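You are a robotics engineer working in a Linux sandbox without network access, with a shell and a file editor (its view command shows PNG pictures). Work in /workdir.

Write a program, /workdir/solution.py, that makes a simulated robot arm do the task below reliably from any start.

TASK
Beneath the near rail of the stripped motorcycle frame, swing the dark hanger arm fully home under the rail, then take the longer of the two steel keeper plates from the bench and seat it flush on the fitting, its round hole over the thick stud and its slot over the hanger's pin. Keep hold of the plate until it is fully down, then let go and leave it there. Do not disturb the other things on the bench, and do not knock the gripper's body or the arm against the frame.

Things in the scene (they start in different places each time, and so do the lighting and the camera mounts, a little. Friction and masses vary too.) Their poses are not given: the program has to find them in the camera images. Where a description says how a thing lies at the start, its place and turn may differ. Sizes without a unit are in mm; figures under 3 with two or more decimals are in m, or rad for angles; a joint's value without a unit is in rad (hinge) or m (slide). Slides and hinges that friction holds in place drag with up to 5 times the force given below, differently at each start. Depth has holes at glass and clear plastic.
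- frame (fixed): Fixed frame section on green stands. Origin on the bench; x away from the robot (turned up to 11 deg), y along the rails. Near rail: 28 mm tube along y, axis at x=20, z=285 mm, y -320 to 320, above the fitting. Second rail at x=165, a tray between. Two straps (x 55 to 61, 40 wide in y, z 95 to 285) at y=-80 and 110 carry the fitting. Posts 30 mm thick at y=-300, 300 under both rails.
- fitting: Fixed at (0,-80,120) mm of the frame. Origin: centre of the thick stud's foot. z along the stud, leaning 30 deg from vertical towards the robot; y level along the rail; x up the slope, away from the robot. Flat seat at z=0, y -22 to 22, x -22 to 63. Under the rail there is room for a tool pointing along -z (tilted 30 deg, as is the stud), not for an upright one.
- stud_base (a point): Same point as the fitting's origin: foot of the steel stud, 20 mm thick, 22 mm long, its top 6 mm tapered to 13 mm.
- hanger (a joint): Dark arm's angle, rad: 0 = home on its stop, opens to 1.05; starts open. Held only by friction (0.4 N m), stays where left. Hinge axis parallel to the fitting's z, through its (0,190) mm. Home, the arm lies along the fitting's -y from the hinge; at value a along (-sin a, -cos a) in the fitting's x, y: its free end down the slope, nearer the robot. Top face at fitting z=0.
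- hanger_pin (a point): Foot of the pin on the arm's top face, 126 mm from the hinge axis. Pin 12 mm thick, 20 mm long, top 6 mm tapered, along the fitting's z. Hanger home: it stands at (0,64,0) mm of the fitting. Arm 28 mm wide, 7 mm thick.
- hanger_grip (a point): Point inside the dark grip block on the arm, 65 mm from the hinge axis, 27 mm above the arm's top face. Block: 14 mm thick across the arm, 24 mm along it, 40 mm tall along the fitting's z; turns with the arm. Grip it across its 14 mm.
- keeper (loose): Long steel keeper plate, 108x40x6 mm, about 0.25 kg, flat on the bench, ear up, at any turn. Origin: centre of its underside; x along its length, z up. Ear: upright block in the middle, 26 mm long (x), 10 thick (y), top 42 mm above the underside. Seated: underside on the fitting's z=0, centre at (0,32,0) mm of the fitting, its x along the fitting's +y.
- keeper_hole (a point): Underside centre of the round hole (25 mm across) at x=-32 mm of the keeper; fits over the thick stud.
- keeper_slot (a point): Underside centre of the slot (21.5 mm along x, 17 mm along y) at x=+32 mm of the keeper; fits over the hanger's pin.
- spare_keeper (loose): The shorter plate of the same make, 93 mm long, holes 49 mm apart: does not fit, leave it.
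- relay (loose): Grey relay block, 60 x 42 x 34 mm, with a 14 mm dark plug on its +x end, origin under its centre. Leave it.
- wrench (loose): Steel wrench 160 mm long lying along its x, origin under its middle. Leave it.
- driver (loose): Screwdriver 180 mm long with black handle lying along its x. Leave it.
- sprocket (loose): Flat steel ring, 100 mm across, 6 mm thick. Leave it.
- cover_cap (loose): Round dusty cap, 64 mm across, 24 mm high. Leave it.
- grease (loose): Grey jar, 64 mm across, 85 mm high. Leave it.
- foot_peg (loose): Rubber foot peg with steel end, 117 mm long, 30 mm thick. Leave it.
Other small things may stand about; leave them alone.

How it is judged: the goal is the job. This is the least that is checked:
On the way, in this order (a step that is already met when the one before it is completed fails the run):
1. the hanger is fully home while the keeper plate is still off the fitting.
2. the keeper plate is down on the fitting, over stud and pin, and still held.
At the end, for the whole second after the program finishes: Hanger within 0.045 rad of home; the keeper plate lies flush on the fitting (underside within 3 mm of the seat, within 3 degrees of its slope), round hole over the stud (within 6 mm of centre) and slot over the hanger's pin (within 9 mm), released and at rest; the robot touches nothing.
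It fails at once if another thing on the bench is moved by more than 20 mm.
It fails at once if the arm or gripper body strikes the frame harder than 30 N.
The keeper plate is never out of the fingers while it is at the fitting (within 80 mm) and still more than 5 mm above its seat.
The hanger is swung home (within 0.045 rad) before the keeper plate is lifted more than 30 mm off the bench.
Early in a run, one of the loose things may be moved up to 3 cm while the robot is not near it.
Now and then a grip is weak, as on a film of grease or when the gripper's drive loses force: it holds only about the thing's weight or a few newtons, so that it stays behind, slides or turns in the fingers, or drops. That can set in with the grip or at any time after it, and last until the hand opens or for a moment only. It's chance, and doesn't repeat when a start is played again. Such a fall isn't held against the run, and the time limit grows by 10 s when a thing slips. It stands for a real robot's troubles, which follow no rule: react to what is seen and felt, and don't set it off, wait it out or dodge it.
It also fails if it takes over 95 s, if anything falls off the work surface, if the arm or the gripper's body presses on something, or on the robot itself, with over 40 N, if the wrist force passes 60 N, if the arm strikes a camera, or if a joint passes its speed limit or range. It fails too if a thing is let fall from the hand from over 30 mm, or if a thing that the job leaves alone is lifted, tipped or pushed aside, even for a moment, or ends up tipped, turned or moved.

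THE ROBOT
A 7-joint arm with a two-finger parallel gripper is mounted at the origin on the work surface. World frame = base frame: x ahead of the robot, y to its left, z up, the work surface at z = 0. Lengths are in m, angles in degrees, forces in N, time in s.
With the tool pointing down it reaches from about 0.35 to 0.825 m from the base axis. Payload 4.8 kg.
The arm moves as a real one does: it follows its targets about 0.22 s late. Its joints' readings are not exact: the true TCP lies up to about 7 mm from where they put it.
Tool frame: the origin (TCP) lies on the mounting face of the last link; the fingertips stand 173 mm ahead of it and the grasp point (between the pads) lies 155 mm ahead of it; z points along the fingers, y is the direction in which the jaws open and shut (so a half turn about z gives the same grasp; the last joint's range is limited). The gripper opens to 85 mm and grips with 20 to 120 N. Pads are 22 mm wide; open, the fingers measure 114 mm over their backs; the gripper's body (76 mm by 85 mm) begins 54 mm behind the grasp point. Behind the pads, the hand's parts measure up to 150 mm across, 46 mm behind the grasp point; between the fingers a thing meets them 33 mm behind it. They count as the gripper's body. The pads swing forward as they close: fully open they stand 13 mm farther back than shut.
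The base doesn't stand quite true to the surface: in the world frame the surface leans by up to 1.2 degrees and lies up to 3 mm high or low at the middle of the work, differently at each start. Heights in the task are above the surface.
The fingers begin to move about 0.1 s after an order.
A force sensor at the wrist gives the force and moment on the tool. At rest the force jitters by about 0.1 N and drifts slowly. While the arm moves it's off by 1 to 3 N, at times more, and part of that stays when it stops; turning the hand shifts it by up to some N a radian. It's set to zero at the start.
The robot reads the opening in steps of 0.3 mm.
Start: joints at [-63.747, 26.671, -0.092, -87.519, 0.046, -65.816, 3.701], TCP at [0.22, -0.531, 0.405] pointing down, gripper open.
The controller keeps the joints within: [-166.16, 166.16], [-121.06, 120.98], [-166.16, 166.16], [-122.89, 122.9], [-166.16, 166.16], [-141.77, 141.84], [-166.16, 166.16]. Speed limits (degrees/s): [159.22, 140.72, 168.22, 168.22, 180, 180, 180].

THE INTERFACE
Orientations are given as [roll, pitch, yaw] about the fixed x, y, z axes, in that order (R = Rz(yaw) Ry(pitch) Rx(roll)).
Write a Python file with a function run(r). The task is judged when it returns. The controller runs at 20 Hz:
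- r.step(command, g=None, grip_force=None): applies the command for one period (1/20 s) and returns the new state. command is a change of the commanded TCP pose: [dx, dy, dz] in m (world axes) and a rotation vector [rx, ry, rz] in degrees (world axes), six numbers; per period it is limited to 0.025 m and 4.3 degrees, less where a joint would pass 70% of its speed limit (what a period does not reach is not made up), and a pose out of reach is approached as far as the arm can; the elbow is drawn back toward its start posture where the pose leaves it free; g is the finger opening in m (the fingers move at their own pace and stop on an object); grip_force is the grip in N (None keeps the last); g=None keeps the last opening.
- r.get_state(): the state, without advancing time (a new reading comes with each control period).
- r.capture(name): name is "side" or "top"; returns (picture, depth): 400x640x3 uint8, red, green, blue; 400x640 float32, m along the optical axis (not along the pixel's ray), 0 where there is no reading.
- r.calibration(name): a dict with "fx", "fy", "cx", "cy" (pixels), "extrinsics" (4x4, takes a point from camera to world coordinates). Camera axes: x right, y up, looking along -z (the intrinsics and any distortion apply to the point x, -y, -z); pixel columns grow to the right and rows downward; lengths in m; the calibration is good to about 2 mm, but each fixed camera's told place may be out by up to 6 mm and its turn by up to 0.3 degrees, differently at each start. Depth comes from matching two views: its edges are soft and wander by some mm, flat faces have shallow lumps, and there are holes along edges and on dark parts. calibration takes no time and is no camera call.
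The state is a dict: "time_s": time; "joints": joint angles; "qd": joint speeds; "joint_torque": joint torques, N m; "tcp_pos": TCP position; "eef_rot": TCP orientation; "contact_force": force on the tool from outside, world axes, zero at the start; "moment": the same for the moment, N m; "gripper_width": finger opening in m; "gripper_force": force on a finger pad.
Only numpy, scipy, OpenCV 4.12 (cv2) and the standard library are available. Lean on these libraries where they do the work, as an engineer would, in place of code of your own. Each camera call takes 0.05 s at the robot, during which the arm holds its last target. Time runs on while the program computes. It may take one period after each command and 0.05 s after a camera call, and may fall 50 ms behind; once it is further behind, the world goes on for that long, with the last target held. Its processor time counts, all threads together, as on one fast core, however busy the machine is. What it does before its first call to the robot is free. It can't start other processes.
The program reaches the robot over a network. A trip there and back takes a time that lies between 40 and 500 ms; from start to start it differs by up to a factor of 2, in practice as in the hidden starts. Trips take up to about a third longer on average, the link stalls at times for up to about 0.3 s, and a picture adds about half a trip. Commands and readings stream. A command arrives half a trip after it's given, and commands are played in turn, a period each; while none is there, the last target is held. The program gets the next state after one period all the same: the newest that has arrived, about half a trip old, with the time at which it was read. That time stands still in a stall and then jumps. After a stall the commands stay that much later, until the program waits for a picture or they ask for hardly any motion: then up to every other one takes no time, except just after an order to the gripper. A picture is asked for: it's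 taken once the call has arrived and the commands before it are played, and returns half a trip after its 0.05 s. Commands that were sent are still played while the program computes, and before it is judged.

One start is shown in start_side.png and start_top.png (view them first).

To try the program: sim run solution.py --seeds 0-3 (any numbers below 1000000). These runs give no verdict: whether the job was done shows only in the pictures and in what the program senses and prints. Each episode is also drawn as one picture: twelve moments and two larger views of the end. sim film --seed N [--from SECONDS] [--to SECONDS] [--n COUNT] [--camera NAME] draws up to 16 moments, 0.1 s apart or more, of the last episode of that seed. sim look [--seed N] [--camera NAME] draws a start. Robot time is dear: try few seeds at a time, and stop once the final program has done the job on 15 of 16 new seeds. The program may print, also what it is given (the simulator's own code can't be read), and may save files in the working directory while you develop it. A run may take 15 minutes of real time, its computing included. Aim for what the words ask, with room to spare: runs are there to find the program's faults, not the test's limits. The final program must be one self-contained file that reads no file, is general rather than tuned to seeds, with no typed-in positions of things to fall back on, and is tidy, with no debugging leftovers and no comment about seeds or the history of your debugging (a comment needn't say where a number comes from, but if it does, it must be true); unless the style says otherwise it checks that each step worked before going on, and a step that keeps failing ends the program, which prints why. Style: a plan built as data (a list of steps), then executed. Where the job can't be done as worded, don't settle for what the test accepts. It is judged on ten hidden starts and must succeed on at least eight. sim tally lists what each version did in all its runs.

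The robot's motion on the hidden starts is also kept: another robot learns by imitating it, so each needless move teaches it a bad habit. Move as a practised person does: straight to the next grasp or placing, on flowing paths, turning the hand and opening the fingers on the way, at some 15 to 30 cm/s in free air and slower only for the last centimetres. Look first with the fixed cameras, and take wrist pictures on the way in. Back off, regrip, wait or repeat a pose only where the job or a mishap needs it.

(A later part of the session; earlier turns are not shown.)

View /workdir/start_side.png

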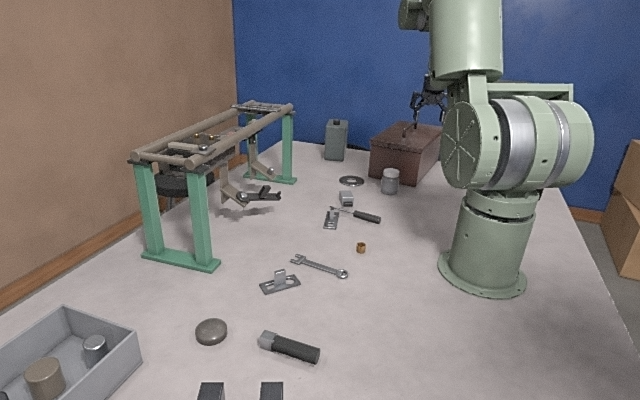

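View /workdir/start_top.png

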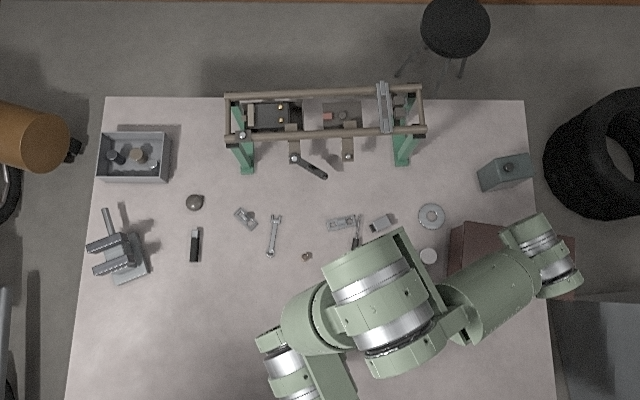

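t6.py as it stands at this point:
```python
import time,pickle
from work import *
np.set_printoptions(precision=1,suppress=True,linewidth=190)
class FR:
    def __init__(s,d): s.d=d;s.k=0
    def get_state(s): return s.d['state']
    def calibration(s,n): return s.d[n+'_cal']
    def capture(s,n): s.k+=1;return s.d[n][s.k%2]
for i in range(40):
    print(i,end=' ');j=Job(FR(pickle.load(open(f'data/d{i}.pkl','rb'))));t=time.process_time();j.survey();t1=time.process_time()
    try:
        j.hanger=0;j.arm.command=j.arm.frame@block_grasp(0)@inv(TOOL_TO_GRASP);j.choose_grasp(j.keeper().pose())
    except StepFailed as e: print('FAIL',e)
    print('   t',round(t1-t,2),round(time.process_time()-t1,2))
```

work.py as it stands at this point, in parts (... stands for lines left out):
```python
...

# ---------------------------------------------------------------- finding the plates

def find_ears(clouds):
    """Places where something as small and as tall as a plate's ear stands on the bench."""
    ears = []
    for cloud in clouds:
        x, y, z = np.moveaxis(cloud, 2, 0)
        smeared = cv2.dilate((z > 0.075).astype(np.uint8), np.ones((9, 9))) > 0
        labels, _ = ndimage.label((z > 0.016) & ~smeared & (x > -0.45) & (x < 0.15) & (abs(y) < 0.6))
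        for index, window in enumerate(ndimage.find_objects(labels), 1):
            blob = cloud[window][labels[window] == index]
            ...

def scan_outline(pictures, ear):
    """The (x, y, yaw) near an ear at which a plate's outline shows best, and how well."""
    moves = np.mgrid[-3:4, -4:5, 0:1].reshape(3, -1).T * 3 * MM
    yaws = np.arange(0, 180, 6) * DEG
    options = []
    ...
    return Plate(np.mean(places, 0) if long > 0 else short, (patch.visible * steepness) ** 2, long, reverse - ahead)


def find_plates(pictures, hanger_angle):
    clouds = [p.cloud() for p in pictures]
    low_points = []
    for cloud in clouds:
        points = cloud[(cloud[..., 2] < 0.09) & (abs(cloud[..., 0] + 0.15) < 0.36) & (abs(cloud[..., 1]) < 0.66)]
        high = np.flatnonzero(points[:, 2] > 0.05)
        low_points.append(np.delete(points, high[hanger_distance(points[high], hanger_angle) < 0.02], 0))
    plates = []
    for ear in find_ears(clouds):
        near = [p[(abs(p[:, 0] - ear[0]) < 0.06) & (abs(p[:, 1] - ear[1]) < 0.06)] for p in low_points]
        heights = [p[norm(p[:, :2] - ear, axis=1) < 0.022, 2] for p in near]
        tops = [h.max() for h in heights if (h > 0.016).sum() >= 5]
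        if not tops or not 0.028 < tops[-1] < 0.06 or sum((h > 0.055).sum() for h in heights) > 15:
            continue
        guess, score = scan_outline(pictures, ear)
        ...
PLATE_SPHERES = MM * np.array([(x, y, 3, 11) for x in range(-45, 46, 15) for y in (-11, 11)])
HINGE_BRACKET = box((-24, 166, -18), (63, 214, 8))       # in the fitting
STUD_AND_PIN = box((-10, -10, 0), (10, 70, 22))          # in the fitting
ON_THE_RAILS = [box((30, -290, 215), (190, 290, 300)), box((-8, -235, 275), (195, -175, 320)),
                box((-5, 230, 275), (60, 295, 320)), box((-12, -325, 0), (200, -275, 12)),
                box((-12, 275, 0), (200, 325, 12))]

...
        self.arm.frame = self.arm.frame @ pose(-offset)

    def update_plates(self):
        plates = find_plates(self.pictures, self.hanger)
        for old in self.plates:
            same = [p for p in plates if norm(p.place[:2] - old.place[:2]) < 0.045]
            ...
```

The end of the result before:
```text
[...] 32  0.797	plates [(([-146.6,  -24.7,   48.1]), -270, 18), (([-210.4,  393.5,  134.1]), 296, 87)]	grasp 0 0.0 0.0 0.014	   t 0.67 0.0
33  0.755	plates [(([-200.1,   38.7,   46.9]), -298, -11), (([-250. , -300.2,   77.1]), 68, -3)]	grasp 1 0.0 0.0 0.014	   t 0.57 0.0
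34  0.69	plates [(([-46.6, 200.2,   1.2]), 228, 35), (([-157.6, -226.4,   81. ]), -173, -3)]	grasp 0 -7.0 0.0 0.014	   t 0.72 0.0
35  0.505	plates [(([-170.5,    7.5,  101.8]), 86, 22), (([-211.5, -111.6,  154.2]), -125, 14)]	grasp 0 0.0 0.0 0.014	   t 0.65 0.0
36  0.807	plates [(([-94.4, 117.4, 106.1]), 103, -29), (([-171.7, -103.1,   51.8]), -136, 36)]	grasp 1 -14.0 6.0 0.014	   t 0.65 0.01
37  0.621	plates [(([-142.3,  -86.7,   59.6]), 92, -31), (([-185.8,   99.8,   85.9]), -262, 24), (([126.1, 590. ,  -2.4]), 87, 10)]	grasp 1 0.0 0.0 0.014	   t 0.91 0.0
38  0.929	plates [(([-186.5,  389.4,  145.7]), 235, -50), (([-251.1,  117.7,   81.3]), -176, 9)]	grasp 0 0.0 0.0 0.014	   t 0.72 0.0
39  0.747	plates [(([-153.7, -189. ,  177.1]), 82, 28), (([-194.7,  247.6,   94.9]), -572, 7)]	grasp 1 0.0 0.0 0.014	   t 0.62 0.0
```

```bash
cd /workdir; python3 - <<'E'
s=open('work.py').read()
s=s.replace('''def find_ears(clouds):
    """Places where something as small and as tall as a plate's ear stands on the bench."""
    ears = []
    for cloud in clouds:
        x, y, z = np.moveaxis(cloud, 2, 0)
        smeared = cv2.dilate((z > 0.075).astype(np.uint8), np.ones((9, 9))) > 0
        labels, _ = ndimage.label((z > 0.016) & ~smeared & (x > -0.45) & (x < 0.15) & (abs(y) < 0.6))''','''def find_ears(clouds, frame):
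    """Places before the robot where something as small and as tall as a plate's ear stands on the bench."""
    ears = []
    for cloud in clouds:
        (x, y, _), z = np.moveaxis(apply(frame, cloud), 2, 0), cloud[..., 2]
        smeared = cv2.dilate((z > 0.075).astype(np.uint8), np.ones((7, 7))) > 0
        labels, _ = ndimage.label((z > 0.016) & ~smeared & (x > 0.28) & (x < 0.7) & (abs(y) < 0.43))''')
s=s.replace("def find_plates(pictures, hanger_angle):","def find_plates(pictures, frame, hanger_angle):").replace("find_ears(clouds):\n        near","find_ears(clouds, frame):\n        near").replace("find_plates(self.pictures, self.hanger)","find_plates(self.pictures, self.arm.frame, self.hanger)")
s=s.replace("np.mgrid[-3:4, -4:5, 0:1]","np.mgrid[-4:5, -5:6, 0:1]").replace("hanger_angle) < 0.02], 0))","hanger_angle) < 0.035], 0))")
s=s.replace('''        tops = [h.max() for h in heights if (h > 0.016).sum() >= 5]
        if not tops or not 0.028 < tops[-1] < 0.06 or sum((h > 0.055).sum() for h in heights) > 15:''','''        tops = [h[h < 0.055].max() for h in heights if (abs(h - 0.035) < 0.019).sum() >= 5]
        if not tops or tops[-1] < 0.028 or sum((h > 0.055).sum() for h in heights) > 15:''')
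s=s.replace("box((-8, -235, 275), (195, -175, 320))","box((0, -220, 275), (195, -160, 314))").replace("box((-5, 230, 275), (60, 295, 320))","box((-6, 235, 265), (60, 320, 316))")
open('work.py','w').write(s)
E
export OMP_NUM_THREADS=1 OPENBLAS_NUM_THREADS=1; python3 t6.py | paste - - - - | sed 's/array//g;s/frame.*hanger//' | awk 'NR==13||NR==19||NR==23||NR==30||NR==38||/FAIL/||gsub(/\(\(\[/,"(([")!=2'
cat > mk.sh <<'E'
#!/bin/bash
# usage: mk.sh seeds  -- runs work.py with a logging wrapper
cd /workdir; mkdir -p logs
cat work.py > dev.py
cat >> dev.py <<'F'

_run=run
def run(r):
    import pickle,time,sys
    class W:
        def __init__(s): s.log=[];s.caps=[]
        def get_state(s): return r.get_state()
        def calibration(s,n): return r.calibration(n)
        def capture(s,n):
            c=r.capture(n);s.caps.append((n,c,r.get_state(),cur[0]));return c
        def step(s,c,g=None,f=None):
            st=r.step(c,g,f);j=jobs[0];s.log.append((st,j.arm.command,j.arm.frame,j.hold,cur[0],j.arm.zero_force));return st
    w=W();jobs=[];cur=['']
    oi=Job.__init__
    def ini(s,rr): oi(s,rr);jobs.append(s)
    Job.__init__=ini
    def wrapf(st):
        def f(j): cur[0]=st.name;return st.action(j)
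        return dataclasses.replace(st,action=f)
    import dataclasses
    PLAN[:]=[wrapf(s) for s in PLAN]
    try: _run(w)
    finally:
        f='/workdir/logs/s_%d.pkl'%time.time_ns();print('FILE',f)
        pickle.dump(dict(log=w.log,caps=w.caps,cal={n:r.calibration(n) for n in ('top','side')},place={n:c.place for n,c in jobs[0].cameras.items()}),open(f,'wb'))
F
sim run dev.py --seeds $1 > g.log; awk '/^seed.*: /{s=$2;sub(":","",s)} /FILE/{print "mv",$2,"logs/r" s ".pkl"}' g.log | sh; grep -v FILE g.log | sed 's/array//g'
E
chmod +x mk.sh; ./mk.sh 23
```

```text
11  0.77	plates [(([ 45.7, 286.1,  38.3]), 4, -5), (([-169.1,  416. ,    6.1]), 333, -81), (([-141.4,  -74.2,  155.9]), -233, -10)]	grasp 1 0.0 0.0 0.014	   t 0.95 0.0
12  0.652	plates [(([  52.4, -487.7,  137.5]), -2, -1), (([-142. ,   44.3,   59.9]), -295, 7)]	grasp 0 0.0 0.0 0.014	   t 0.78 0.0
15  0.742	plates [(([ -32.5, -210.5,  173.8]), 63, -10), (([ -73.2, -362.2,  162. ]), 2, 1), (([-249.5,  218.3,   21.6]), -499, 45)]	grasp 0 -7.0 0.0 0.014	   t 0.82 0.0
18  0.948	plates [(([-159. ,  154.1,   24.9]), 155, 28), (([-360.7,  259.9,  152.2]), -465, 44)]	grasp 0 0.0 0.0 0.014	   t 0.73 0.0
22  0.685	plates [(([-185.6, -153.2,   47.3]), 149, -41), (([-192.4,  232.8,  158.2]), -455, -9)]	grasp 1 0.0 0.0 0.014	   t 0.71 0.0
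28  0.477	plates [(([-165. ,  118.5,   38.2]), 157, 24), (([-158.6, -308.1,  120.4]), -196, 6), (([-159.3, -305.6,  120.8]), -201, 4)]	grasp 0 0.0 0.0 0.014	   t 0.87 0.0
29  0.516	plates [(([  64.3, -362.1,   25.8]), -13, -3), (([-14.9,  98.2,  22.8]), 105, -34), (([-230.2,  199.3,  162.6]), -501, 33)]	grasp 1 35.0 18.0 0.007	   t 0.92 0.07
37  0.621	plates [(([-142.3,  -86.7,   59.6]), 92, -31), (([-185.8,   99.8,   85.9]), -262, 24)]	grasp 1 0.0 0.0 0.014	   t 0.74 0.0
seed 23: stopped at 15.25 s: the force at the wrist passed 60 N (15.25 s, 0.78 s of it while the program computed)
  peaks (forces smoothed over 0.04 s; joint_speed as a share of its limit): {'wrist_N': 60.16, 'joint_speed': 0.56}
  printed:
    [0.00] survey the bench
    frame [0.585 0.041 0.002] hanger 0.776
    plates [(([-109.1,  -74.4,   23.9]), -268, -10), (([-179.3,  117.7,   77.7]), 294, 66)]
    [0.85] reach the hanger
    [4.59] grip the hanger
    hand [1.2 2.9 0.5] 0.86
    [5.44] swing the hanger home
    swing the hanger home: the hanger did not follow the hand
    [8.63] reach the hanger
    [9.61] grip the hanger
    hand [-0.   0.2  0.1] 0.9
    [10.45] swing the hanger home
    [11.35] check the hanger
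    hand [ 0.6 -0.9 -0.2] 0.91
    hanger 0.002
    plates [(([  88.9, -254.6,  157.8]), 6, 7), (([-109. ,  -74.4,   24. ]), -544, -13), (([-170.6,   90.1,   76.8]), 397, 91)]
    [11.98] reach the plate
    grasp 0 0.0 0.0 0.014
    [14.38] grip the plate
    [14.88] carry the plate
seed 23 drawn, picture: /workdir/pics/film_42_23.png
1 run
mv: cannot stat '/workdir/logs/s_1799221434095522680.pkl': No such file or directory
```

View /workdir/pics/film_42_23.png

```bash
cd /workdir; sed -i "s/cal={n:r.calibration(n) for n in ('top','side')}/cal=cal/; s/^    w=W();jobs/    cal={n:r.calibration(n) for n in ('top','side')};w=W();jobs/" mk.sh
cat > lg.py <<'E'
import sys,pickle
from work import *
np.set_printoptions(precision=1,suppress=True,linewidth=200,formatter={'float':lambda v:f'{v:6.1f}'})
d=pickle.load(open(f'logs/r{sys.argv[1]}.pkl','rb'));t0,t1=map(float,sys.argv[2:4]);k=int(sys.argv[4]) if len(sys.argv)>4 else 1
for s,cmd,fr,hold,name,z in d['log'][::k]:
    if not t0<=s['time_s']<=t1: continue
    A=inv(fr)@pose(s['tcp_pos'],Rotation.from_euler('xyz',s['eef_rot'],degrees=True).as_rotvec())@TOOL_TO_GRASP;C=inv(fr)@cmd@TOOL_TO_GRASP
    F=(s['contact_force']-z)@fr[:3,:3]
    if 'hanger' in name:
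        f=lambda T:(lambda p:np.array([np.arctan2(-p[0],-p[1])*65,np.hypot(*p[:2])*1e3,p[2]*1e3]))(apply(inv(hanger_pose(0)),T[:3,3]));a,c=f(A),f(C);F=F@hanger_pose(a[0]/65)[:3,:3]
    elif name[:3] in('sea','aim','let'): a,c=[(inv(SEATED)@T@inv(hold))[:3,3]*1e3 for T in (A,C)];F=F@SEATED[:3,:3]
    else: a,c=A[:3,3]*1e3,C[:3,3]*1e3
    print(f"{s['time_s']:5.2f} {name[:7]:7}",c,a,'F',F,'M',s['moment']*10,f"w{s['gripper_width']*1e3:.1f} {s['gripper_force']:.0f} e{angle_between(A,C)/DEG:.1f}",s['joints'].round().astype(int))
E
./mk.sh 23 >/dev/null; python3 lg.py 23 4.3 11.5; python3 lg.py 23 14 16
```

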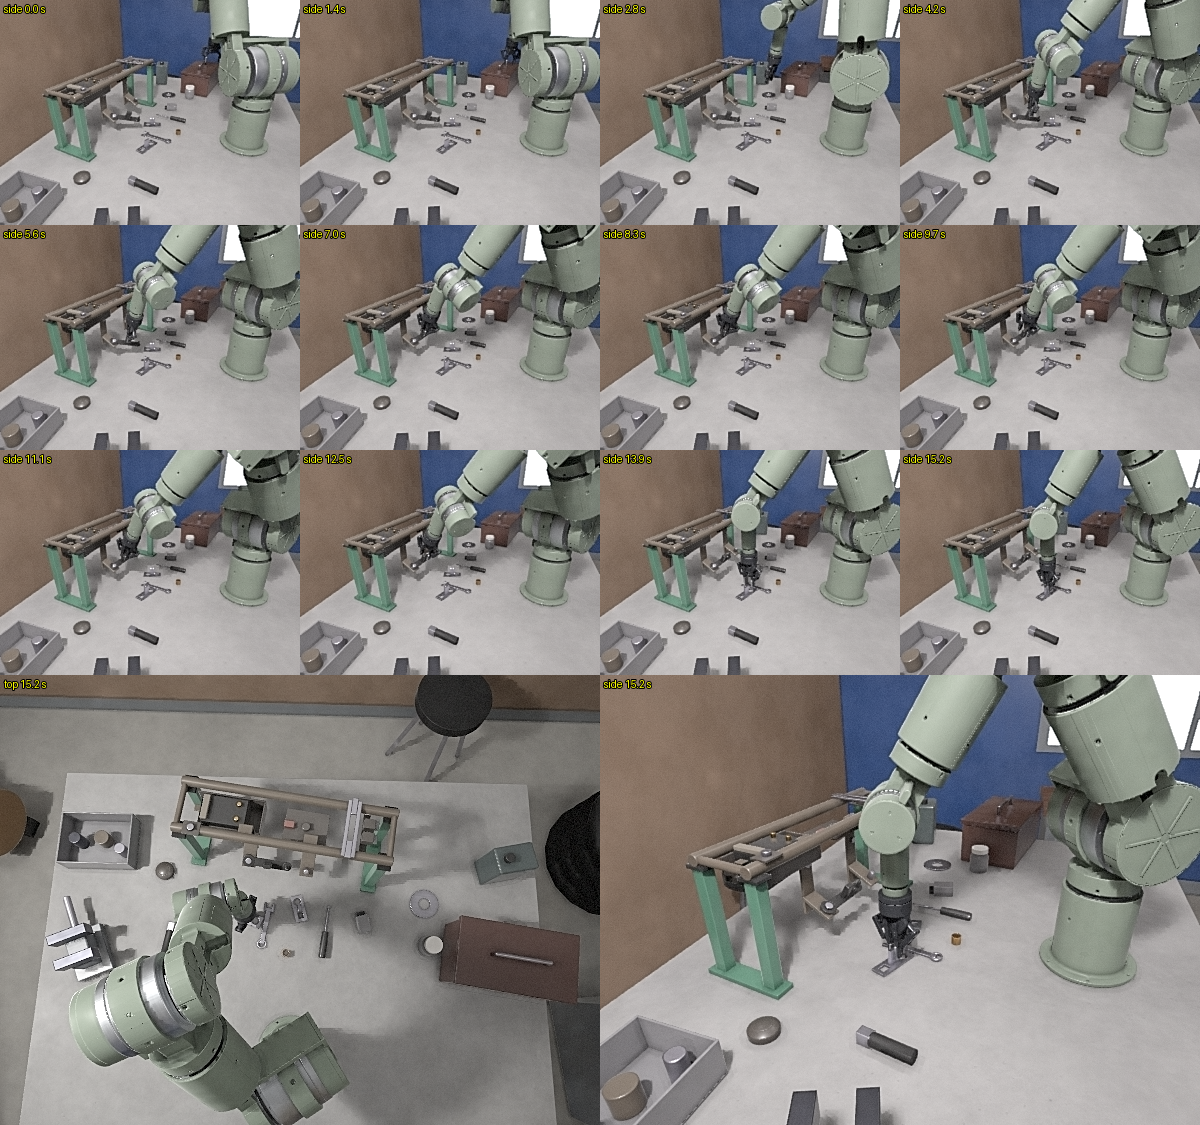

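```text
 4.34 reach t [  50.4   64.9   31.7] [  52.3   63.3   45.4] F [  -6.2   -4.1    2.0] M [   1.1    2.6    1.4] w43.9 0 e0.1 [  44   32  -20 -115  -25  -24   14]
 4.39 reach t [  50.4   65.0   31.2] [  51.3   63.9   41.3] F [  -6.1   -4.1    1.8] M [   1.1    2.6    1.5] w43.9 0 e0.1 [  44   33  -20 -115  -25  -24   14]
 4.43 reach t [  50.4   65.0   31.0] [  50.6   64.3   38.5] F [  -6.6   -4.0    1.6] M [   1.1    2.6    1.5] w43.9 0 e0.2 [  44   33  -20 -115  -25  -23   14]
 4.48 reach t [  50.4   65.0   31.0] [  50.1   64.7   36.0] F [  -6.8   -3.6    2.2] M [   1.1    2.6    1.5] w43.9 0 e0.3 [  43   33  -20 -115  -25  -23   14]
 4.54 reach t [  50.4   65.0   31.0] [  49.8   64.9   34.0] F [  -6.5   -3.2    1.9] M [   1.2    2.6    1.5] w43.9 0 e0.4 [  43   34  -20 -115  -25  -23   14]
 4.58 reach t [  50.4   65.0   31.0] [  49.6   65.1   33.2] F [  -6.8   -3.2    2.3] M [   1.4    2.8    1.4] w43.9 0 e0.2 [  43   34  -20 -115  -24  -23   14]
 4.88 grip th [  51.2   62.3   30.4] [  47.9   61.8   31.8] F [   0.1    0.0    0.4] M [   1.1    2.6    1.5] w43.9 0 e0.3 [  44   34  -21 -114  -23  -22   13]
 4.92 grip th [  51.1   62.7   30.5] [  48.4   61.8   31.7] F [   0.1   -0.1    0.3] M [   1.1    2.6    1.6] w43.9 0 e0.3 [  44   34  -21 -114  -23  -22   13]
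 4.97 grip th [  50.8   63.6   30.7] [  49.1   61.8   31.5] F [   0.0    0.3    0.1] M [   1.2    2.7    1.6] w43.9 0 e0.2 [  44   34  -21 -114  -23  -22   13]
 5.03 grip th [  50.5   64.5   30.9] [  49.8   61.9   31.3] F [  -0.1    0.4    0.0] M [   1.2    2.7    1.5] w43.9 0 e0.2 [  44   34  -21 -114  -23  -22   13]
 5.08 grip th [  50.4   65.0   31.0] [  50.0   62.1   31.2] F [   0.0    0.1    0.1] M [   1.1    2.7    1.4] w43.5 0 e0.1 [  44   34  -21 -114  -23  -22   13]
 5.13 grip th [  50.4   65.0   31.0] [  50.0   62.3   31.2] F [  -0.0    0.1    0.1] M [   1.2    2.7    1.5] w37.1 0 e0.2 [  44   34  -21 -114  -23  -22   13]
 5.18 grip th [  50.4   65.0   31.0] [  49.8   62.5   31.3] F [   0.2    0.1   -0.1] M [   1.1    2.7    1.5] w29.6 0 e0.2 [  44   34  -21 -114  -23  -22   12]
 5.23 grip th [  50.4   65.0   31.0] [  49.7   62.8   31.4] F [   0.4    0.1   -0.1] M [   1.1    2.7    1.5] w22.1 0 e0.2 [  44   34  -21 -114  -23  -22   12]
 5.28 grip th [  50.4   65.0   31.0] [  49.7   63.0   31.5] F [ -14.1    1.2    5.8] M [  21.4   19.6    6.2] w15.6 7 e0.2 [  44   34  -21 -114  -22  -22   12]
 5.33 grip th [  50.4   65.0   31.0] [  50.0   63.1   31.5] F [  -0.4    4.3    7.9] M [   0.9   -0.6    6.5] w13.6 32 e0.2 [  44   34  -21 -114  -22  -22   12]
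 5.38 grip th [  50.4   65.0   31.0] [  50.2   63.1   31.6] F [   1.1    6.8    0.4] M [   2.6   -7.4    7.8] w13.6 31 e0.2 [  44   34  -22 -114  -22  -22   12]
 5.43 grip th [  50.4   65.0   31.0] [  50.2   63.2   31.6] F [   1.8   11.1    0.2] M [   5.8  -14.3   10.0] w13.6 30 e0.3 [  45   34  -22 -114  -22  -22   12]
 5.48 swing t [  50.4   65.0   31.0] [  50.2   63.2   31.6] F [   0.9    9.4   -1.3] M [   5.6  -11.4    9.4] w13.6 30 e0.3 [  45   35  -22 -114  -22  -22   12]
 5.53 swing t [  49.9   64.9   31.0] [  50.2   63.1   31.6] F [   0.9    8.1   -2.6] M [   4.4   -9.8    8.6] w13.6 30 e0.4 [  45   35  -22 -114  -22  -22   11]
 5.58 swing t [  48.9   64.8   31.0] [  50.2   63.1   31.6] F [  -0.3    8.5   -1.0] M [   6.5   -8.6    8.8] w13.6 30 e1.2 [  45   35  -22 -114  -21  -22   11]
 5.63 swing t [  47.5   64.7   31.0] [  50.2   63.1   31.6] F [  -4.5    8.4    1.4] M [  12.3   -3.1    8.2] w13.6 29 e2.3 [  45   35  -22 -114  -21  -22   11]
 5.67 swing t [  45.5   64.6   31.0] [  50.1   63.1   31.6] F [  -6.8    8.1    2.5] M [  16.6   -0.3    6.4] w13.6 29 e3.7 [  45   35  -22 -114  -21  -22   11]
 5.73 swing t [  43.1   64.5   31.0] [  49.8   63.1   31.6] F [  -1.9    8.3    5.7] M [  10.9   -5.0    1.9] w13.6 30 e5.4 [  45   35  -22 -114  -21  -22   10]
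 5.78 swing t [  40.3   64.4   31.0] [  49.1   63.2   31.6] F [  -1.4    9.8    5.6] M [  11.4   -8.4    2.0] w13.6 30 e7.1 [  45   35  -22 -114  -21  -22   10]
 5.83 swing t [  37.6   64.3   31.0] [  48.0   63.1   31.6] F [  -3.0    5.7   -0.4] M [  10.2   -2.1    1.2] w13.6 29 e8.6 [  45   35  -23 -114  -22  -22    9]
 5.88 swing t [  34.8   64.2   31.1] [  45.9   63.0   31.7] F [  -6.2   -3.4   -9.4] M [   8.4   11.7    0.1] w13.6 29 e9.5 [  45   35  -23 -114  -22  -22    8]
 5.92 swing t [  32.0   64.1   31.1] [  43.6   63.0   31.7] F [ -10.0  -10.7   -8.6] M [   5.0   24.4   -1.8] w13.6 29 e10.0 [  46   35  -23 -114  -23  -22    7]
 5.97 swing t [  29.3   64.1   31.0] [  41.0   63.0   31.7] F [ -13.3  -16.3   -2.6] M [   0.5   36.7   -4.7] w13.6 31 e10.4 [  46   35  -23 -114  -24  -21    6]
 6.03 swing t [  26.5   64.2   30.9] [  37.7   62.9   31.7] F [ -17.3  -23.2    3.3] M [  -5.5   50.8   -8.3] w13.6 34 e10.3 [  46   35  -24 -114  -25  -21    4]
 6.08 swing t [  23.8   64.4   30.9] [  34.8   62.9   31.6] F [ -19.8  -22.3   10.3] M [  -5.6   54.9   -7.8] w13.6 37 e10.5 [  46   36  -24 -114  -25  -21    3]
 6.13 swing t [  21.0   64.7   30.9] [  32.0   62.9   31.6] F [ -20.7  -20.2   20.3] M [  -5.4   55.8   -7.6] w13.6 40 e10.6 [  46   36  -24 -114  -26  -21    1]
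 6.17 swing t [  18.2   65.0   31.0] [  29.7   62.9   31.6] F [ -20.9  -19.4   22.2] M [  -5.6   55.5   -7.7] w13.6 41 e11.0 [  47   36  -25 -114  -27  -21    0]
 6.22 swing t [  15.5   65.2   31.3] [  26.9   62.9   31.6] F [ -22.3  -18.5   19.1] M [  -5.4   54.7   -7.4] w13.6 41 e11.1 [  47   36  -25 -114  -28  -20   -1]
 6.28 swing t [  12.9   65.4   31.7] [  24.0   63.0   31.6] F [ -23.2  -17.3   15.5] M [  -4.3   53.5   -6.5] w13.6 42 e11.0 [  47   36  -25 -114  -29  -20   -3]
 6.33 swing t [  10.7   65.6   32.0] [  20.7   63.0   31.7] F [ -23.4  -15.6    8.1] M [  -2.1   51.7   -4.9] w13.6 42 e10.0 [  47   36  -26 -115  -30  -20   -4]
 6.38 swing t [   9.0   65.8   32.2] [  18.4   63.0   31.7] F [ -22.9  -14.6    2.6] M [  -0.2   49.8   -3.6] w13.6 42 e9.6 [  48   37  -26 -115  -31  -19   -5]
 6.43 swing t [   7.5   65.9   32.3] [  15.4   63.0   31.8] F [ -23.2  -12.2   -4.6] M [   2.8   46.9   -1.7] w13.6 41 e8.3 [  48   37  -27 -115  -32  -19   -7]
 6.48 swing t [   6.3   66.0   32.3] [  13.2   63.0   31.8] F [ -23.3  -11.0  -12.1] M [   5.1   44.7   -0.5] w13.6 40 e7.4 [  48   37  -27 -115  -33  -19   -8]
 6.53 swing t [   5.3   66.1   32.3] [  11.4   63.0   31.9] F [ -22.7  -11.0  -15.3] M [   6.5   43.3    0.5] w13.6 39 e6.7 [  48   37  -28 -115  -33  -18   -9]
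 6.58 swing t [   4.5   66.2   32.1] [   9.3   63.0   31.9] F [ -22.1   -9.7  -19.0] M [   8.2   42.1    1.4] w13.6 38 e5.6 [  49   37  -28 -115  -34  -18  -10]
 6.63 swing t [   3.8   66.3   31.9] [   7.8   63.0   31.9] F [ -22.3   -8.4  -19.1] M [   9.0   41.8    1.9] w13.6 38 e4.8 [  49   38  -28 -115  -34  -18  -11]
 6.68 swing t [   3.3   66.4   31.6] [   6.4   63.1   31.9] F [ -22.3   -7.4  -16.9] M [   9.7   42.1    2.4] w13.6 39 e4.1 [  49   38  -29 -115  -34  -17  -12]
 6.72 swing t [   2.8   66.4   31.3] [   5.5   63.1   31.8] F [ -22.1   -5.0  -12.7] M [  10.5   41.6    2.8] w13.6 39 e3.6 [  49   38  -29 -115  -35  -17  -13]
 6.78 swing t [   2.4   66.5   31.0] [   4.6   63.1   31.8] F [ -22.2   -2.7   -3.8] M [  11.5   40.9    3.4] w13.6 39 e3.1 [  49   38  -29 -115  -35  -17  -13]
 6.83 swing t [   2.1   66.5   30.9] [   3.8   63.2   31.7] F [ -21.6    0.9    8.2] M [  12.8   39.6    3.9] w13.6 40 e2.6 [  50   38  -29 -115  -35  -17  -14]
 6.88 swing t [   1.8   66.5   30.9] [   3.3   63.2   31.6] F [ -20.8    3.7   17.2] M [  13.8   38.0    4.3] w13.6 39 e2.2 [  50   38  -30 -115  -35  -17  -15]
 6.92 swing t [   1.5   66.5   31.0] [   2.9   63.2   31.6] F [ -19.5    5.6   22.5] M [  14.8   36.2    4.8] w13.6 39 e2.0 [  50   38  -30 -115  -35  -16  -15]
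 6.98 swing t [   1.1   66.5   31.2] [   2.4   63.2   31.6] F [ -17.9    7.8   26.2] M [  16.5   33.2    5.5] w13.6 38 e1.6 [  50   39  -30 -115  -35  -16  -16]
 7.03 swing t [   0.8   66.4   31.6] [   2.0   63.2   31.6] F [ -16.1    9.2   25.4] M [  18.4   29.8    6.2] w13.6 37 e1.4 [  50   39  -30 -115  -35  -16  -16]
 7.06 swing t [   0.5   66.4   32.0] [   1.8   63.2   31.6] F [ -14.7    9.8   23.3] M [  19.4   27.8    6.6] w13.6 36 e1.4 [  50   39  -30 -115  -35  -16  -16]
 7.06 swing t [   0.2   66.2   32.5] [   1.8   63.2   31.6] F [ -14.7    9.8   23.3] M [  19.4   27.8    6.6] w13.6 36 e1.7 [  50   39  -30 -115  -35  -16  -16]
 7.06 swing t [  -0.2   66.1   32.8] [   1.8   63.2   31.6] F [ -14.7    9.8   23.3] M [  19.4   27.8    6.6] w13.6 36 e2.0 [  50   39  -30 -115  -35  -16  -16]
 7.06 swing t [  -0.5   66.0   33.2] [   1.8   63.2   31.6] F [ -14.7    9.8   23.3] M [  19.4   27.8    6.6] w13.6 36 e2.3 [  50   39  -30 -115  -35  -16  -16]
 7.06 swing t [  -0.8   65.9   33.6] [   1.8   63.2   31.6] F [ -14.7    9.8   23.3] M [  19.4   27.8    6.6] w13.6 36 e2.6 [  50   39  -30 -115  -35  -16  -16]
 7.33 swing t [  -1.1   65.7   34.0] [   1.1   63.2   31.9] F [  -2.8    8.5  -22.3] M [  29.0    4.8   10.4] w13.6 29 e1.5 [  51   39  -31 -115  -34  -16  -18]
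 7.38 swing t [  -1.5   65.6   34.4] [   1.0   63.2   31.9] F [  -2.5    8.8  -21.3] M [  28.9    4.2   10.3] w13.6 30 e1.6 [  51   39  -31 -115  -34  -16  -18]
 7.43 swing t [  -1.8   65.5   34.0] [   0.9   63.2   31.9] F [  -2.1    7.7  -29.9] M [  29.5    3.0   10.7] w13.6 29 e1.8 [  51   39  -31 -115  -34  -16  -19]
 7.47 swing t [  -2.1   65.4   33.7] [   0.8   63.2   32.0] F [  -2.1    6.3  -40.6] M [  30.8    3.0   11.5] w13.6 29 e1.9 [  51   39  -31 -115  -34  -16  -19]
 7.53 swing t [  -2.4   65.3   33.2] [   0.7   63.2   32.2] F [  -2.3    5.2  -50.9] M [  33.1    2.3   13.0] w13.3 30 e2.0 [  51   39  -31 -115  -33  -16  -19]
 7.58 swing t [  -2.8   65.3   32.4] [   0.7   63.3   32.3] F [  -2.8    4.8  -55.2] M [  34.2    2.6   13.6] w13.3 30 e2.1 [  51   39  -32 -115  -33  -15  -20]
 7.62 swing t [   0.8   63.1   31.2] [   0.7   63.3   32.5] F [  -2.6    4.4  -57.5] M [  34.0    2.6   13.4] w13.3 31 e0.4 [  51   39  -32 -115  -33  -15  -20]
 7.68 swing t [   0.8   63.1   31.2] [   0.5   63.3   32.7] F [  -2.5    3.3  -59.0] M [  33.3    2.9   13.0] w13.3 32 e0.7 [  52   39  -32 -115  -33  -15  -20]
 7.73 swing t [   0.8   63.1   31.2] [   0.2   63.3   32.8] F [  -2.8    2.9  -59.0] M [  32.6    3.3   12.5] w13.3 32 e1.0 [  52   39  -32 -115  -33  -15  -21]
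 7.78 swing t [   0.8   63.1   31.2] [   0.1   63.4   32.8] F [ -10.1    5.2  -50.8] M [  37.3   15.4    9.7] w13.3 35 e1.2 [  52   40  -32 -115  -33  -15  -21]
 7.83 swing t [   0.8   63.1   31.2] [   0.1   63.4   32.6] F [  -9.0    6.1  -29.0] M [  32.7   13.8    6.3] w13.6 39 e1.4 [  52   40  -32 -115  -32  -15  -21]
 7.88 swing t [   0.8   63.1   31.2] [   0.2   63.4   32.4] F [  -5.3    6.0   -1.8] M [  23.1    8.0    3.1] w13.6 42 e1.3 [  52   40  -32 -114  -32  -15  -22]
 7.92 swing t [   0.8   63.1   31.2] [   0.2   63.4   32.3] F [  -2.3   -2.7    0.0] M [   2.4    4.2    1.0] w15.0 0 e1.1 [  52   40  -32 -114  -31  -15  -22]
 7.98 swing t [   0.8   63.1   31.2] [   0.1   63.8   32.2] F [  -1.8   -3.8   -0.1] M [   1.4    3.8    0.6] w23.1 0 e0.8 [  52   40  -32 -114  -31  -15  -22]
 8.03 swing t [   0.8   63.1   31.2] [   0.1   64.0   32.1] F [  -1.5   -3.8    0.0] M [   1.5    3.7    0.8] w30.6 0 e0.5 [  52   40  -33 -114  -30  -15  -22]
 8.08 swing t [   0.8   63.1   31.2] [   0.2   64.0   32.0] F [  -1.7   -3.7   -0.1] M [   1.6    3.6    0.8] w38.1 0 e0.3 [  52   40  -33 -114  -30  -15  -22]
 8.55 reach t [   0.8   63.1   31.2] [   0.6   63.4   31.6] F [  -1.5   -3.4   -0.1] M [   1.7    3.6    0.7] w43.9 0 e0.0 [  53   41  -33 -114  -27  -15  -24]
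 8.61 reach t [   0.8   63.1   31.2] [   0.7   63.3   31.5] F [  -1.4   -3.5   -0.3] M [   1.6    3.6    0.7] w43.9 0 e0.0 [  53   41  -33 -114  -27  -15  -24]
 8.66 reach t [   0.7   63.4   31.1] [   0.7   63.3   31.6] F [  -1.5   -3.3   -0.1] M [   1.7    3.7    0.7] w43.9 0 e0.1 [  53   41  -33 -114  -27  -15  -24]
 8.70 reach t [   0.4   64.1   31.1] [   0.6   63.3   31.7] F [  -1.5   -3.4   -0.1] M [   1.7    3.6    0.6] w43.9 0 e0.3 [  53   41  -33 -114  -27  -15  -25]
 8.75 reach t [   0.1   64.7   31.0] [   0.5   63.4   31.8] F [  -1.6   -3.4   -0.1] M [   1.7    3.5    0.6] w43.9 0 e0.4 [  53   41  -33 -114  -27  -15  -25]
 8.81 reach t [   0.0   65.0   31.0] [   0.1   63.5   31.9] F [  -1.9   -3.6   -0.2] M [   1.7    3.6    0.7] w43.9 0 e0.4 [  53   41  -33 -113  -27  -15  -25]
 9.09 grip th [  -0.3   65.8   30.8] [  -0.9   64.8   30.8] F [   0.1   -0.1   -0.0] M [   1.7    3.7    0.8] w43.9 0 e0.2 [  53   41  -34 -113  -26  -15  -26]
 9.13 grip th [  -0.3   65.7   30.9] [  -0.8   64.8   30.7] F [  -0.2   -0.1   -0.0] M [   1.6    3.7    0.7] w43.9 0 e0.2 [  53   41  -34 -113  -26  -15  -26]
 9.19 grip th [  -0.1   65.4   30.9] [  -0.7   64.8   30.7] F [  -0.3    0.0    0.0] M [   1.7    3.6    0.7] w43.9 0 e0.2 [  53   41  -34 -113  -26  -15  -26]
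 9.23 grip th [  -0.0   65.1   31.0] [  -0.8   64.8   30.8] F [  -0.1   -0.1    0.0] M [   1.6    3.6    0.8] w43.9 0 e0.2 [  53   41  -34 -113  -25  -15  -26]
 9.29 grip th [   0.0   65.0   31.0] [  -1.0   64.6   31.1] F [  -0.0   -0.2    0.2] M [   1.6    3.7    0.7] w43.5 0 e0.3 [  53   41  -34 -113  -25  -15  -26]
 9.34 grip th [   0.0   65.0   31.0] [  -1.2   64.4   31.3] F [  -0.1   -0.2   -0.1] M [   1.6    3.7    0.7] w37.1 0 e0.3 [  53   41  -34 -113  -25  -15  -26]
 9.39 grip th [   0.0   65.0   31.0] [  -1.2   64.5   31.6] F [   0.1   -0.2    0.2] M [   1.6    3.7    0.8] w29.6 0 e0.3 [  53   41  -34 -113  -25  -15  -26]
 9.44 grip th [   0.0   65.0   31.0] [  -1.1   64.5   31.7] F [  -0.1   -0.2    0.1] M [   1.6    3.6    0.8] w22.1 0 e0.2 [  53   41  -34 -113  -25  -15  -26]
 9.49 grip th [   0.0   65.0   31.0] [  -0.9   64.5   31.7] F [ -23.7    6.0   16.2] M [  18.0   49.2   -4.0] w14.6 14 e0.2 [  53   41  -34 -113  -24  -15  -27]
 9.53 grip th [   0.0   65.0   31.0] [  -0.2   64.5   31.7] F [   1.5    2.9   27.2] M [  -2.1    2.9   -0.5] w13.6 34 e0.2 [  54   41  -34 -113  -24  -16  -27]
 9.59 grip th [   0.0   65.0   31.0] [  -0.3   64.5   31.7] F [  -9.0    3.8   19.5] M [   6.8   20.2   -1.6] w13.6 33 e0.1 [  54   41  -34 -113  -24  -16  -27]
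 9.63 grip th [   0.0   65.0   31.0] [  -0.3   64.5   31.7] F [  -5.6    3.3   18.3] M [   4.9   14.7   -0.9] w13.6 32 e0.1 [  54   42  -34 -113  -24  -16  -27]
 9.68 swing t [   0.0   65.0   31.0] [  -0.3   64.5   31.7] F [  -4.4    1.9   20.0] M [   1.7   12.7   -1.9] w13.6 33 e0.1 [  54   42  -35 -113  -23  -16  -27]
 9.74 swing t [  -0.3   65.0   31.3] [  -0.3   64.5   31.7] F [  -5.9    2.5   20.8] M [   3.1   15.2   -1.9] w13.6 33 e0.3 [  54   42  -35 -113  -23  -16  -28]
 9.79 swing t [  -0.6   65.0   31.6] [  -0.3   64.5   31.7] F [  -5.4    2.5   18.5] M [   3.9   14.5   -1.9] w13.6 33 e0.5 [  54   42  -35 -113  -23  -16  -28]
 9.83 swing t [  -0.9   65.0   31.9] [  -0.3   64.5   31.8] F [  -5.8    2.6   13.2] M [   6.5   14.6   -1.4] w13.6 32 e0.8 [  54   42  -35 -113  -23  -16  -28]
 9.88 swing t [  -1.3   65.0   32.2] [  -0.4   64.5   31.8] F [  -4.7    2.4    3.7] M [   9.4   11.9   -0.7] w13.6 30 e0.9 [  54   42  -35 -113  -23  -16  -28]
 9.94 swing t [  -1.6   65.0   32.4] [  -0.4   64.5   31.9] F [  -3.7    2.6   -9.2] M [  13.7    9.0    0.4] w13.6 29 e1.0 [  54   42  -35 -113  -22  -15  -29]
 9.99 swing t [  -1.9   65.0   32.4] [  -0.4   64.5   32.0] F [  -4.0    3.6  -19.2] M [  19.0    8.4    1.7] w13.6 29 e1.1 [  54   42  -35 -113  -22  -15  -29]
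10.03 swing t [  -2.2   65.0   32.3] [  -0.4   64.5   32.0] F [  -4.2    4.8  -25.6] M [  23.5    8.4    2.9] w13.6 30 e1.2 [  54   42  -35 -113  -22  -15  -29]
10.09 swing t [  -2.6   65.0   32.0] [  -0.4   64.5   32.1] F [  -3.7    5.9  -30.8] M [  27.2    7.7    3.9] w13.6 32 e1.2 [  54   42  -35 -112  -22  -15  -29]
10.13 swing t [  -2.9   65.0   31.6] [  -0.4   64.5   32.1] F [  -5.1    7.6  -30.6] M [  30.9    8.8    4.3] w13.6 34 e1.3 [  54   42  -35 -112  -22  -15  -30]
10.18 swing t [  -3.2   64.9   31.0] [  -0.5   64.5   32.1] F [  -6.5    9.8  -26.1] M [  34.6   11.4    4.2] w13.6 37 e1.3 [  54   42  -35 -112  -22  -15  -30]
10.24 swing t [  -3.5   64.9   30.5] [  -0.5   64.5   32.0] F [ -11.5   10.4  -11.6] M [  34.1   20.6   -1.0] w13.6 42 e1.3 [  55   42  -35 -112  -22  -15  -30]
10.29 swing t [  -3.9   64.7   30.1] [  -0.6   64.6   31.9] F [ -16.7   14.2    7.0] M [  37.4   28.7   -3.6] w13.6 47 e1.4 [  55   42  -35 -112  -22  -15  -31]
10.34 swing t [  -0.5   64.7   30.1] [  -0.6   64.6   31.7] F [ -20.7   17.6   26.5] M [  38.5   35.3   -6.9] w13.6 52 e1.9 [  55   42  -36 -112  -22  -15  -31]
10.38 swing t [  -0.5   64.7   30.1] [  -0.6   64.6   31.7] F [ -17.8   17.3   39.5] M [  33.2   30.9   -8.5] w13.6 53 e1.8 [  55   42  -36 -112  -21  -15  -31]
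10.44 swing t [  -0.5   64.7   30.1] [  -0.5   64.5   31.5] F [ -18.3   15.0   30.7] M [  25.3   35.5   -4.6] w13.9 25 e1.4 [  55   43  -36 -112  -21  -15  -31]
10.48 swing t [  -0.5   64.7   30.1] [  -0.8   64.5   31.4] F [  -0.2   -0.6    0.6] M [   1.3    4.0    0.4] w19.4 0 e1.3 [  55   43  -36 -112  -21  -15  -31]
10.54 swing t [  -0.5   64.7   30.1] [  -1.2   64.4   31.2] F [   0.0   -0.1    0.3] M [   1.9    3.7    0.9] w28.2 0 e1.0 [  55   43  -36 -112  -20  -15  -31]
11.10 reach t [ -14.5   45.7  146.3] [ -14.2   45.7  146.9] F [   0.4   -0.2   -0.0] M [   1.6    3.6    0.8] w34.0 0 e0.1 [  55   43  -36 -112  -19  -15  -32]
11.15 reach t [ -14.6   45.7  146.4] [ -14.2   45.7  147.0] F [   0.3   -0.1    0.1] M [   1.7    3.7    0.8] w34.0 0 e0.1 [  55   43  -36 -112  -19  -15  -32]
11.19 reach t [ -14.9   45.8  147.0] [ -14.2   45.7  147.0] F [   0.3   -0.2    0.0] M [   1.7    3.7    0.8] w34.0 0 e0.1 [  55   43  -36 -112  -19  -15  -32]
11.25 reach t [ -15.8   46.2  148.5] [ -14.2   45.6  147.0] F [   0.5   -0.3    0.2] M [   1.5    3.7    0.8] w34.0 0 e0.1 [  55   43  -36 -112  -19  -15  -32]
11.29 reach t [ -17.4   46.9  151.2] [ -14.3   45.6  147.2] F [   0.6   -0.2    0.2] M [   1.7    3.6    0.9] w34.0 0 e0.1 [  55   43  -36 -112  -19  -15  -32]
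11.35 reach t [ -19.7   47.9  155.3] [ -15.0   45.2  147.4] F [   0.2   -0.1    0.2] M [   1.6    3.6    0.7] w34.0 0 e0.0 [  55   43  -36 -112  -19  -16  -32]
11.39 reach t [ -22.8   49.2  160.6] [ -15.9   45.0  147.7] F [   0.6   -0.2   -0.3] M [   1.7    3.6    0.8] w34.0 0 e0.2 [  55   43  -36 -112  -18  -16  -32]
11.44 reach t [ -26.5   50.7  166.6] [ -17.4   44.9  148.5] F [   0.9    0.4   -0.4] M [   1.7    3.6    0.7] w34.0 0 e0.4 [  55   43  -36 -112  -18  -16  -32]
11.49 reach t [ -31.0   52.3  172.5] [ -19.3   45.2  150.5] F [   0.8   -0.5   -0.3] M [   1.7    3.7    0.7] w34.0 0 e0.5 [  56   43  -36 -112  -18  -17  -32]
14.00 grip th [-166.9  103.3   31.0] [-166.6  103.6   31.8] F [ -11.4   -0.3   39.8] M [   1.9   20.3    1.7] w9.2 62 e0.1 [  33   37   -8 -113    9  -30  -52]
14.04 grip th [-166.9  103.3   31.0] [-166.5  103.6   31.8] F [  -3.2    1.0   28.8] M [   1.0    5.7    1.5] w9.2 60 e0.1 [  33   37   -8 -113    9  -30  -52]
14.10 grip th [-166.9  103.3   31.0] [-166.5  103.6   31.8] F [  -4.3    1.5   32.5] M [   2.4    7.6    1.6] w9.2 61 e0.1 [  33   37   -8 -113    9  -30  -52]
14.14 carry t [-166.9  103.3   31.0] [-166.5  103.6   31.8] F [  -4.2    1.3   32.4] M [   1.9    7.5    1.4] w9.2 61 e0.1 [  33   37   -8 -113    9  -30  -52]
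14.19 carry t [-166.9  103.3   31.1] [-166.5  103.6   31.8] F [  -4.1    1.3   32.5] M [   1.9    7.4    1.4] w9.2 61 e0.1 [  33   37   -8 -113    9  -30  -52]
14.25 carry t [-166.5  103.6   31.8] [-166.5  103.6   31.8] F [  -4.1    1.3   32.4] M [   1.9    7.3    1.5] w9.2 61 e0.0 [  33   37   -8 -113    9  -30  -52]
14.30 carry t [-166.5  103.6   31.8] [-166.5  103.6   31.8] F [  -4.2    1.3   32.6] M [   1.9    7.4    1.6] w9.2 61 e0.0 [  33   37   -8 -113    9  -30  -52]
14.34 carry t [-166.5  103.6   31.8] [-166.5  103.6   31.8] F [  -5.7    2.2   35.9] M [   3.7    9.7    1.5] w9.2 61 e0.0 [  33   37   -8 -113    9  -30  -52]
14.40 carry t [-166.5  103.6   31.8] [-166.5  103.6   31.8] F [  -9.0   -0.0   50.0] M [   0.5   15.9    1.6] w9.2 63 e0.0 [  33   37   -8 -113    9  -30  -52]
14.45 carry t [-166.5  103.6   31.8] [-166.5  103.6   31.7] F [ -12.7    1.4   60.0] M [   3.5   22.5    1.5] w9.2 65 e0.0 [  32   37   -8 -113    9  -30  -52]
```

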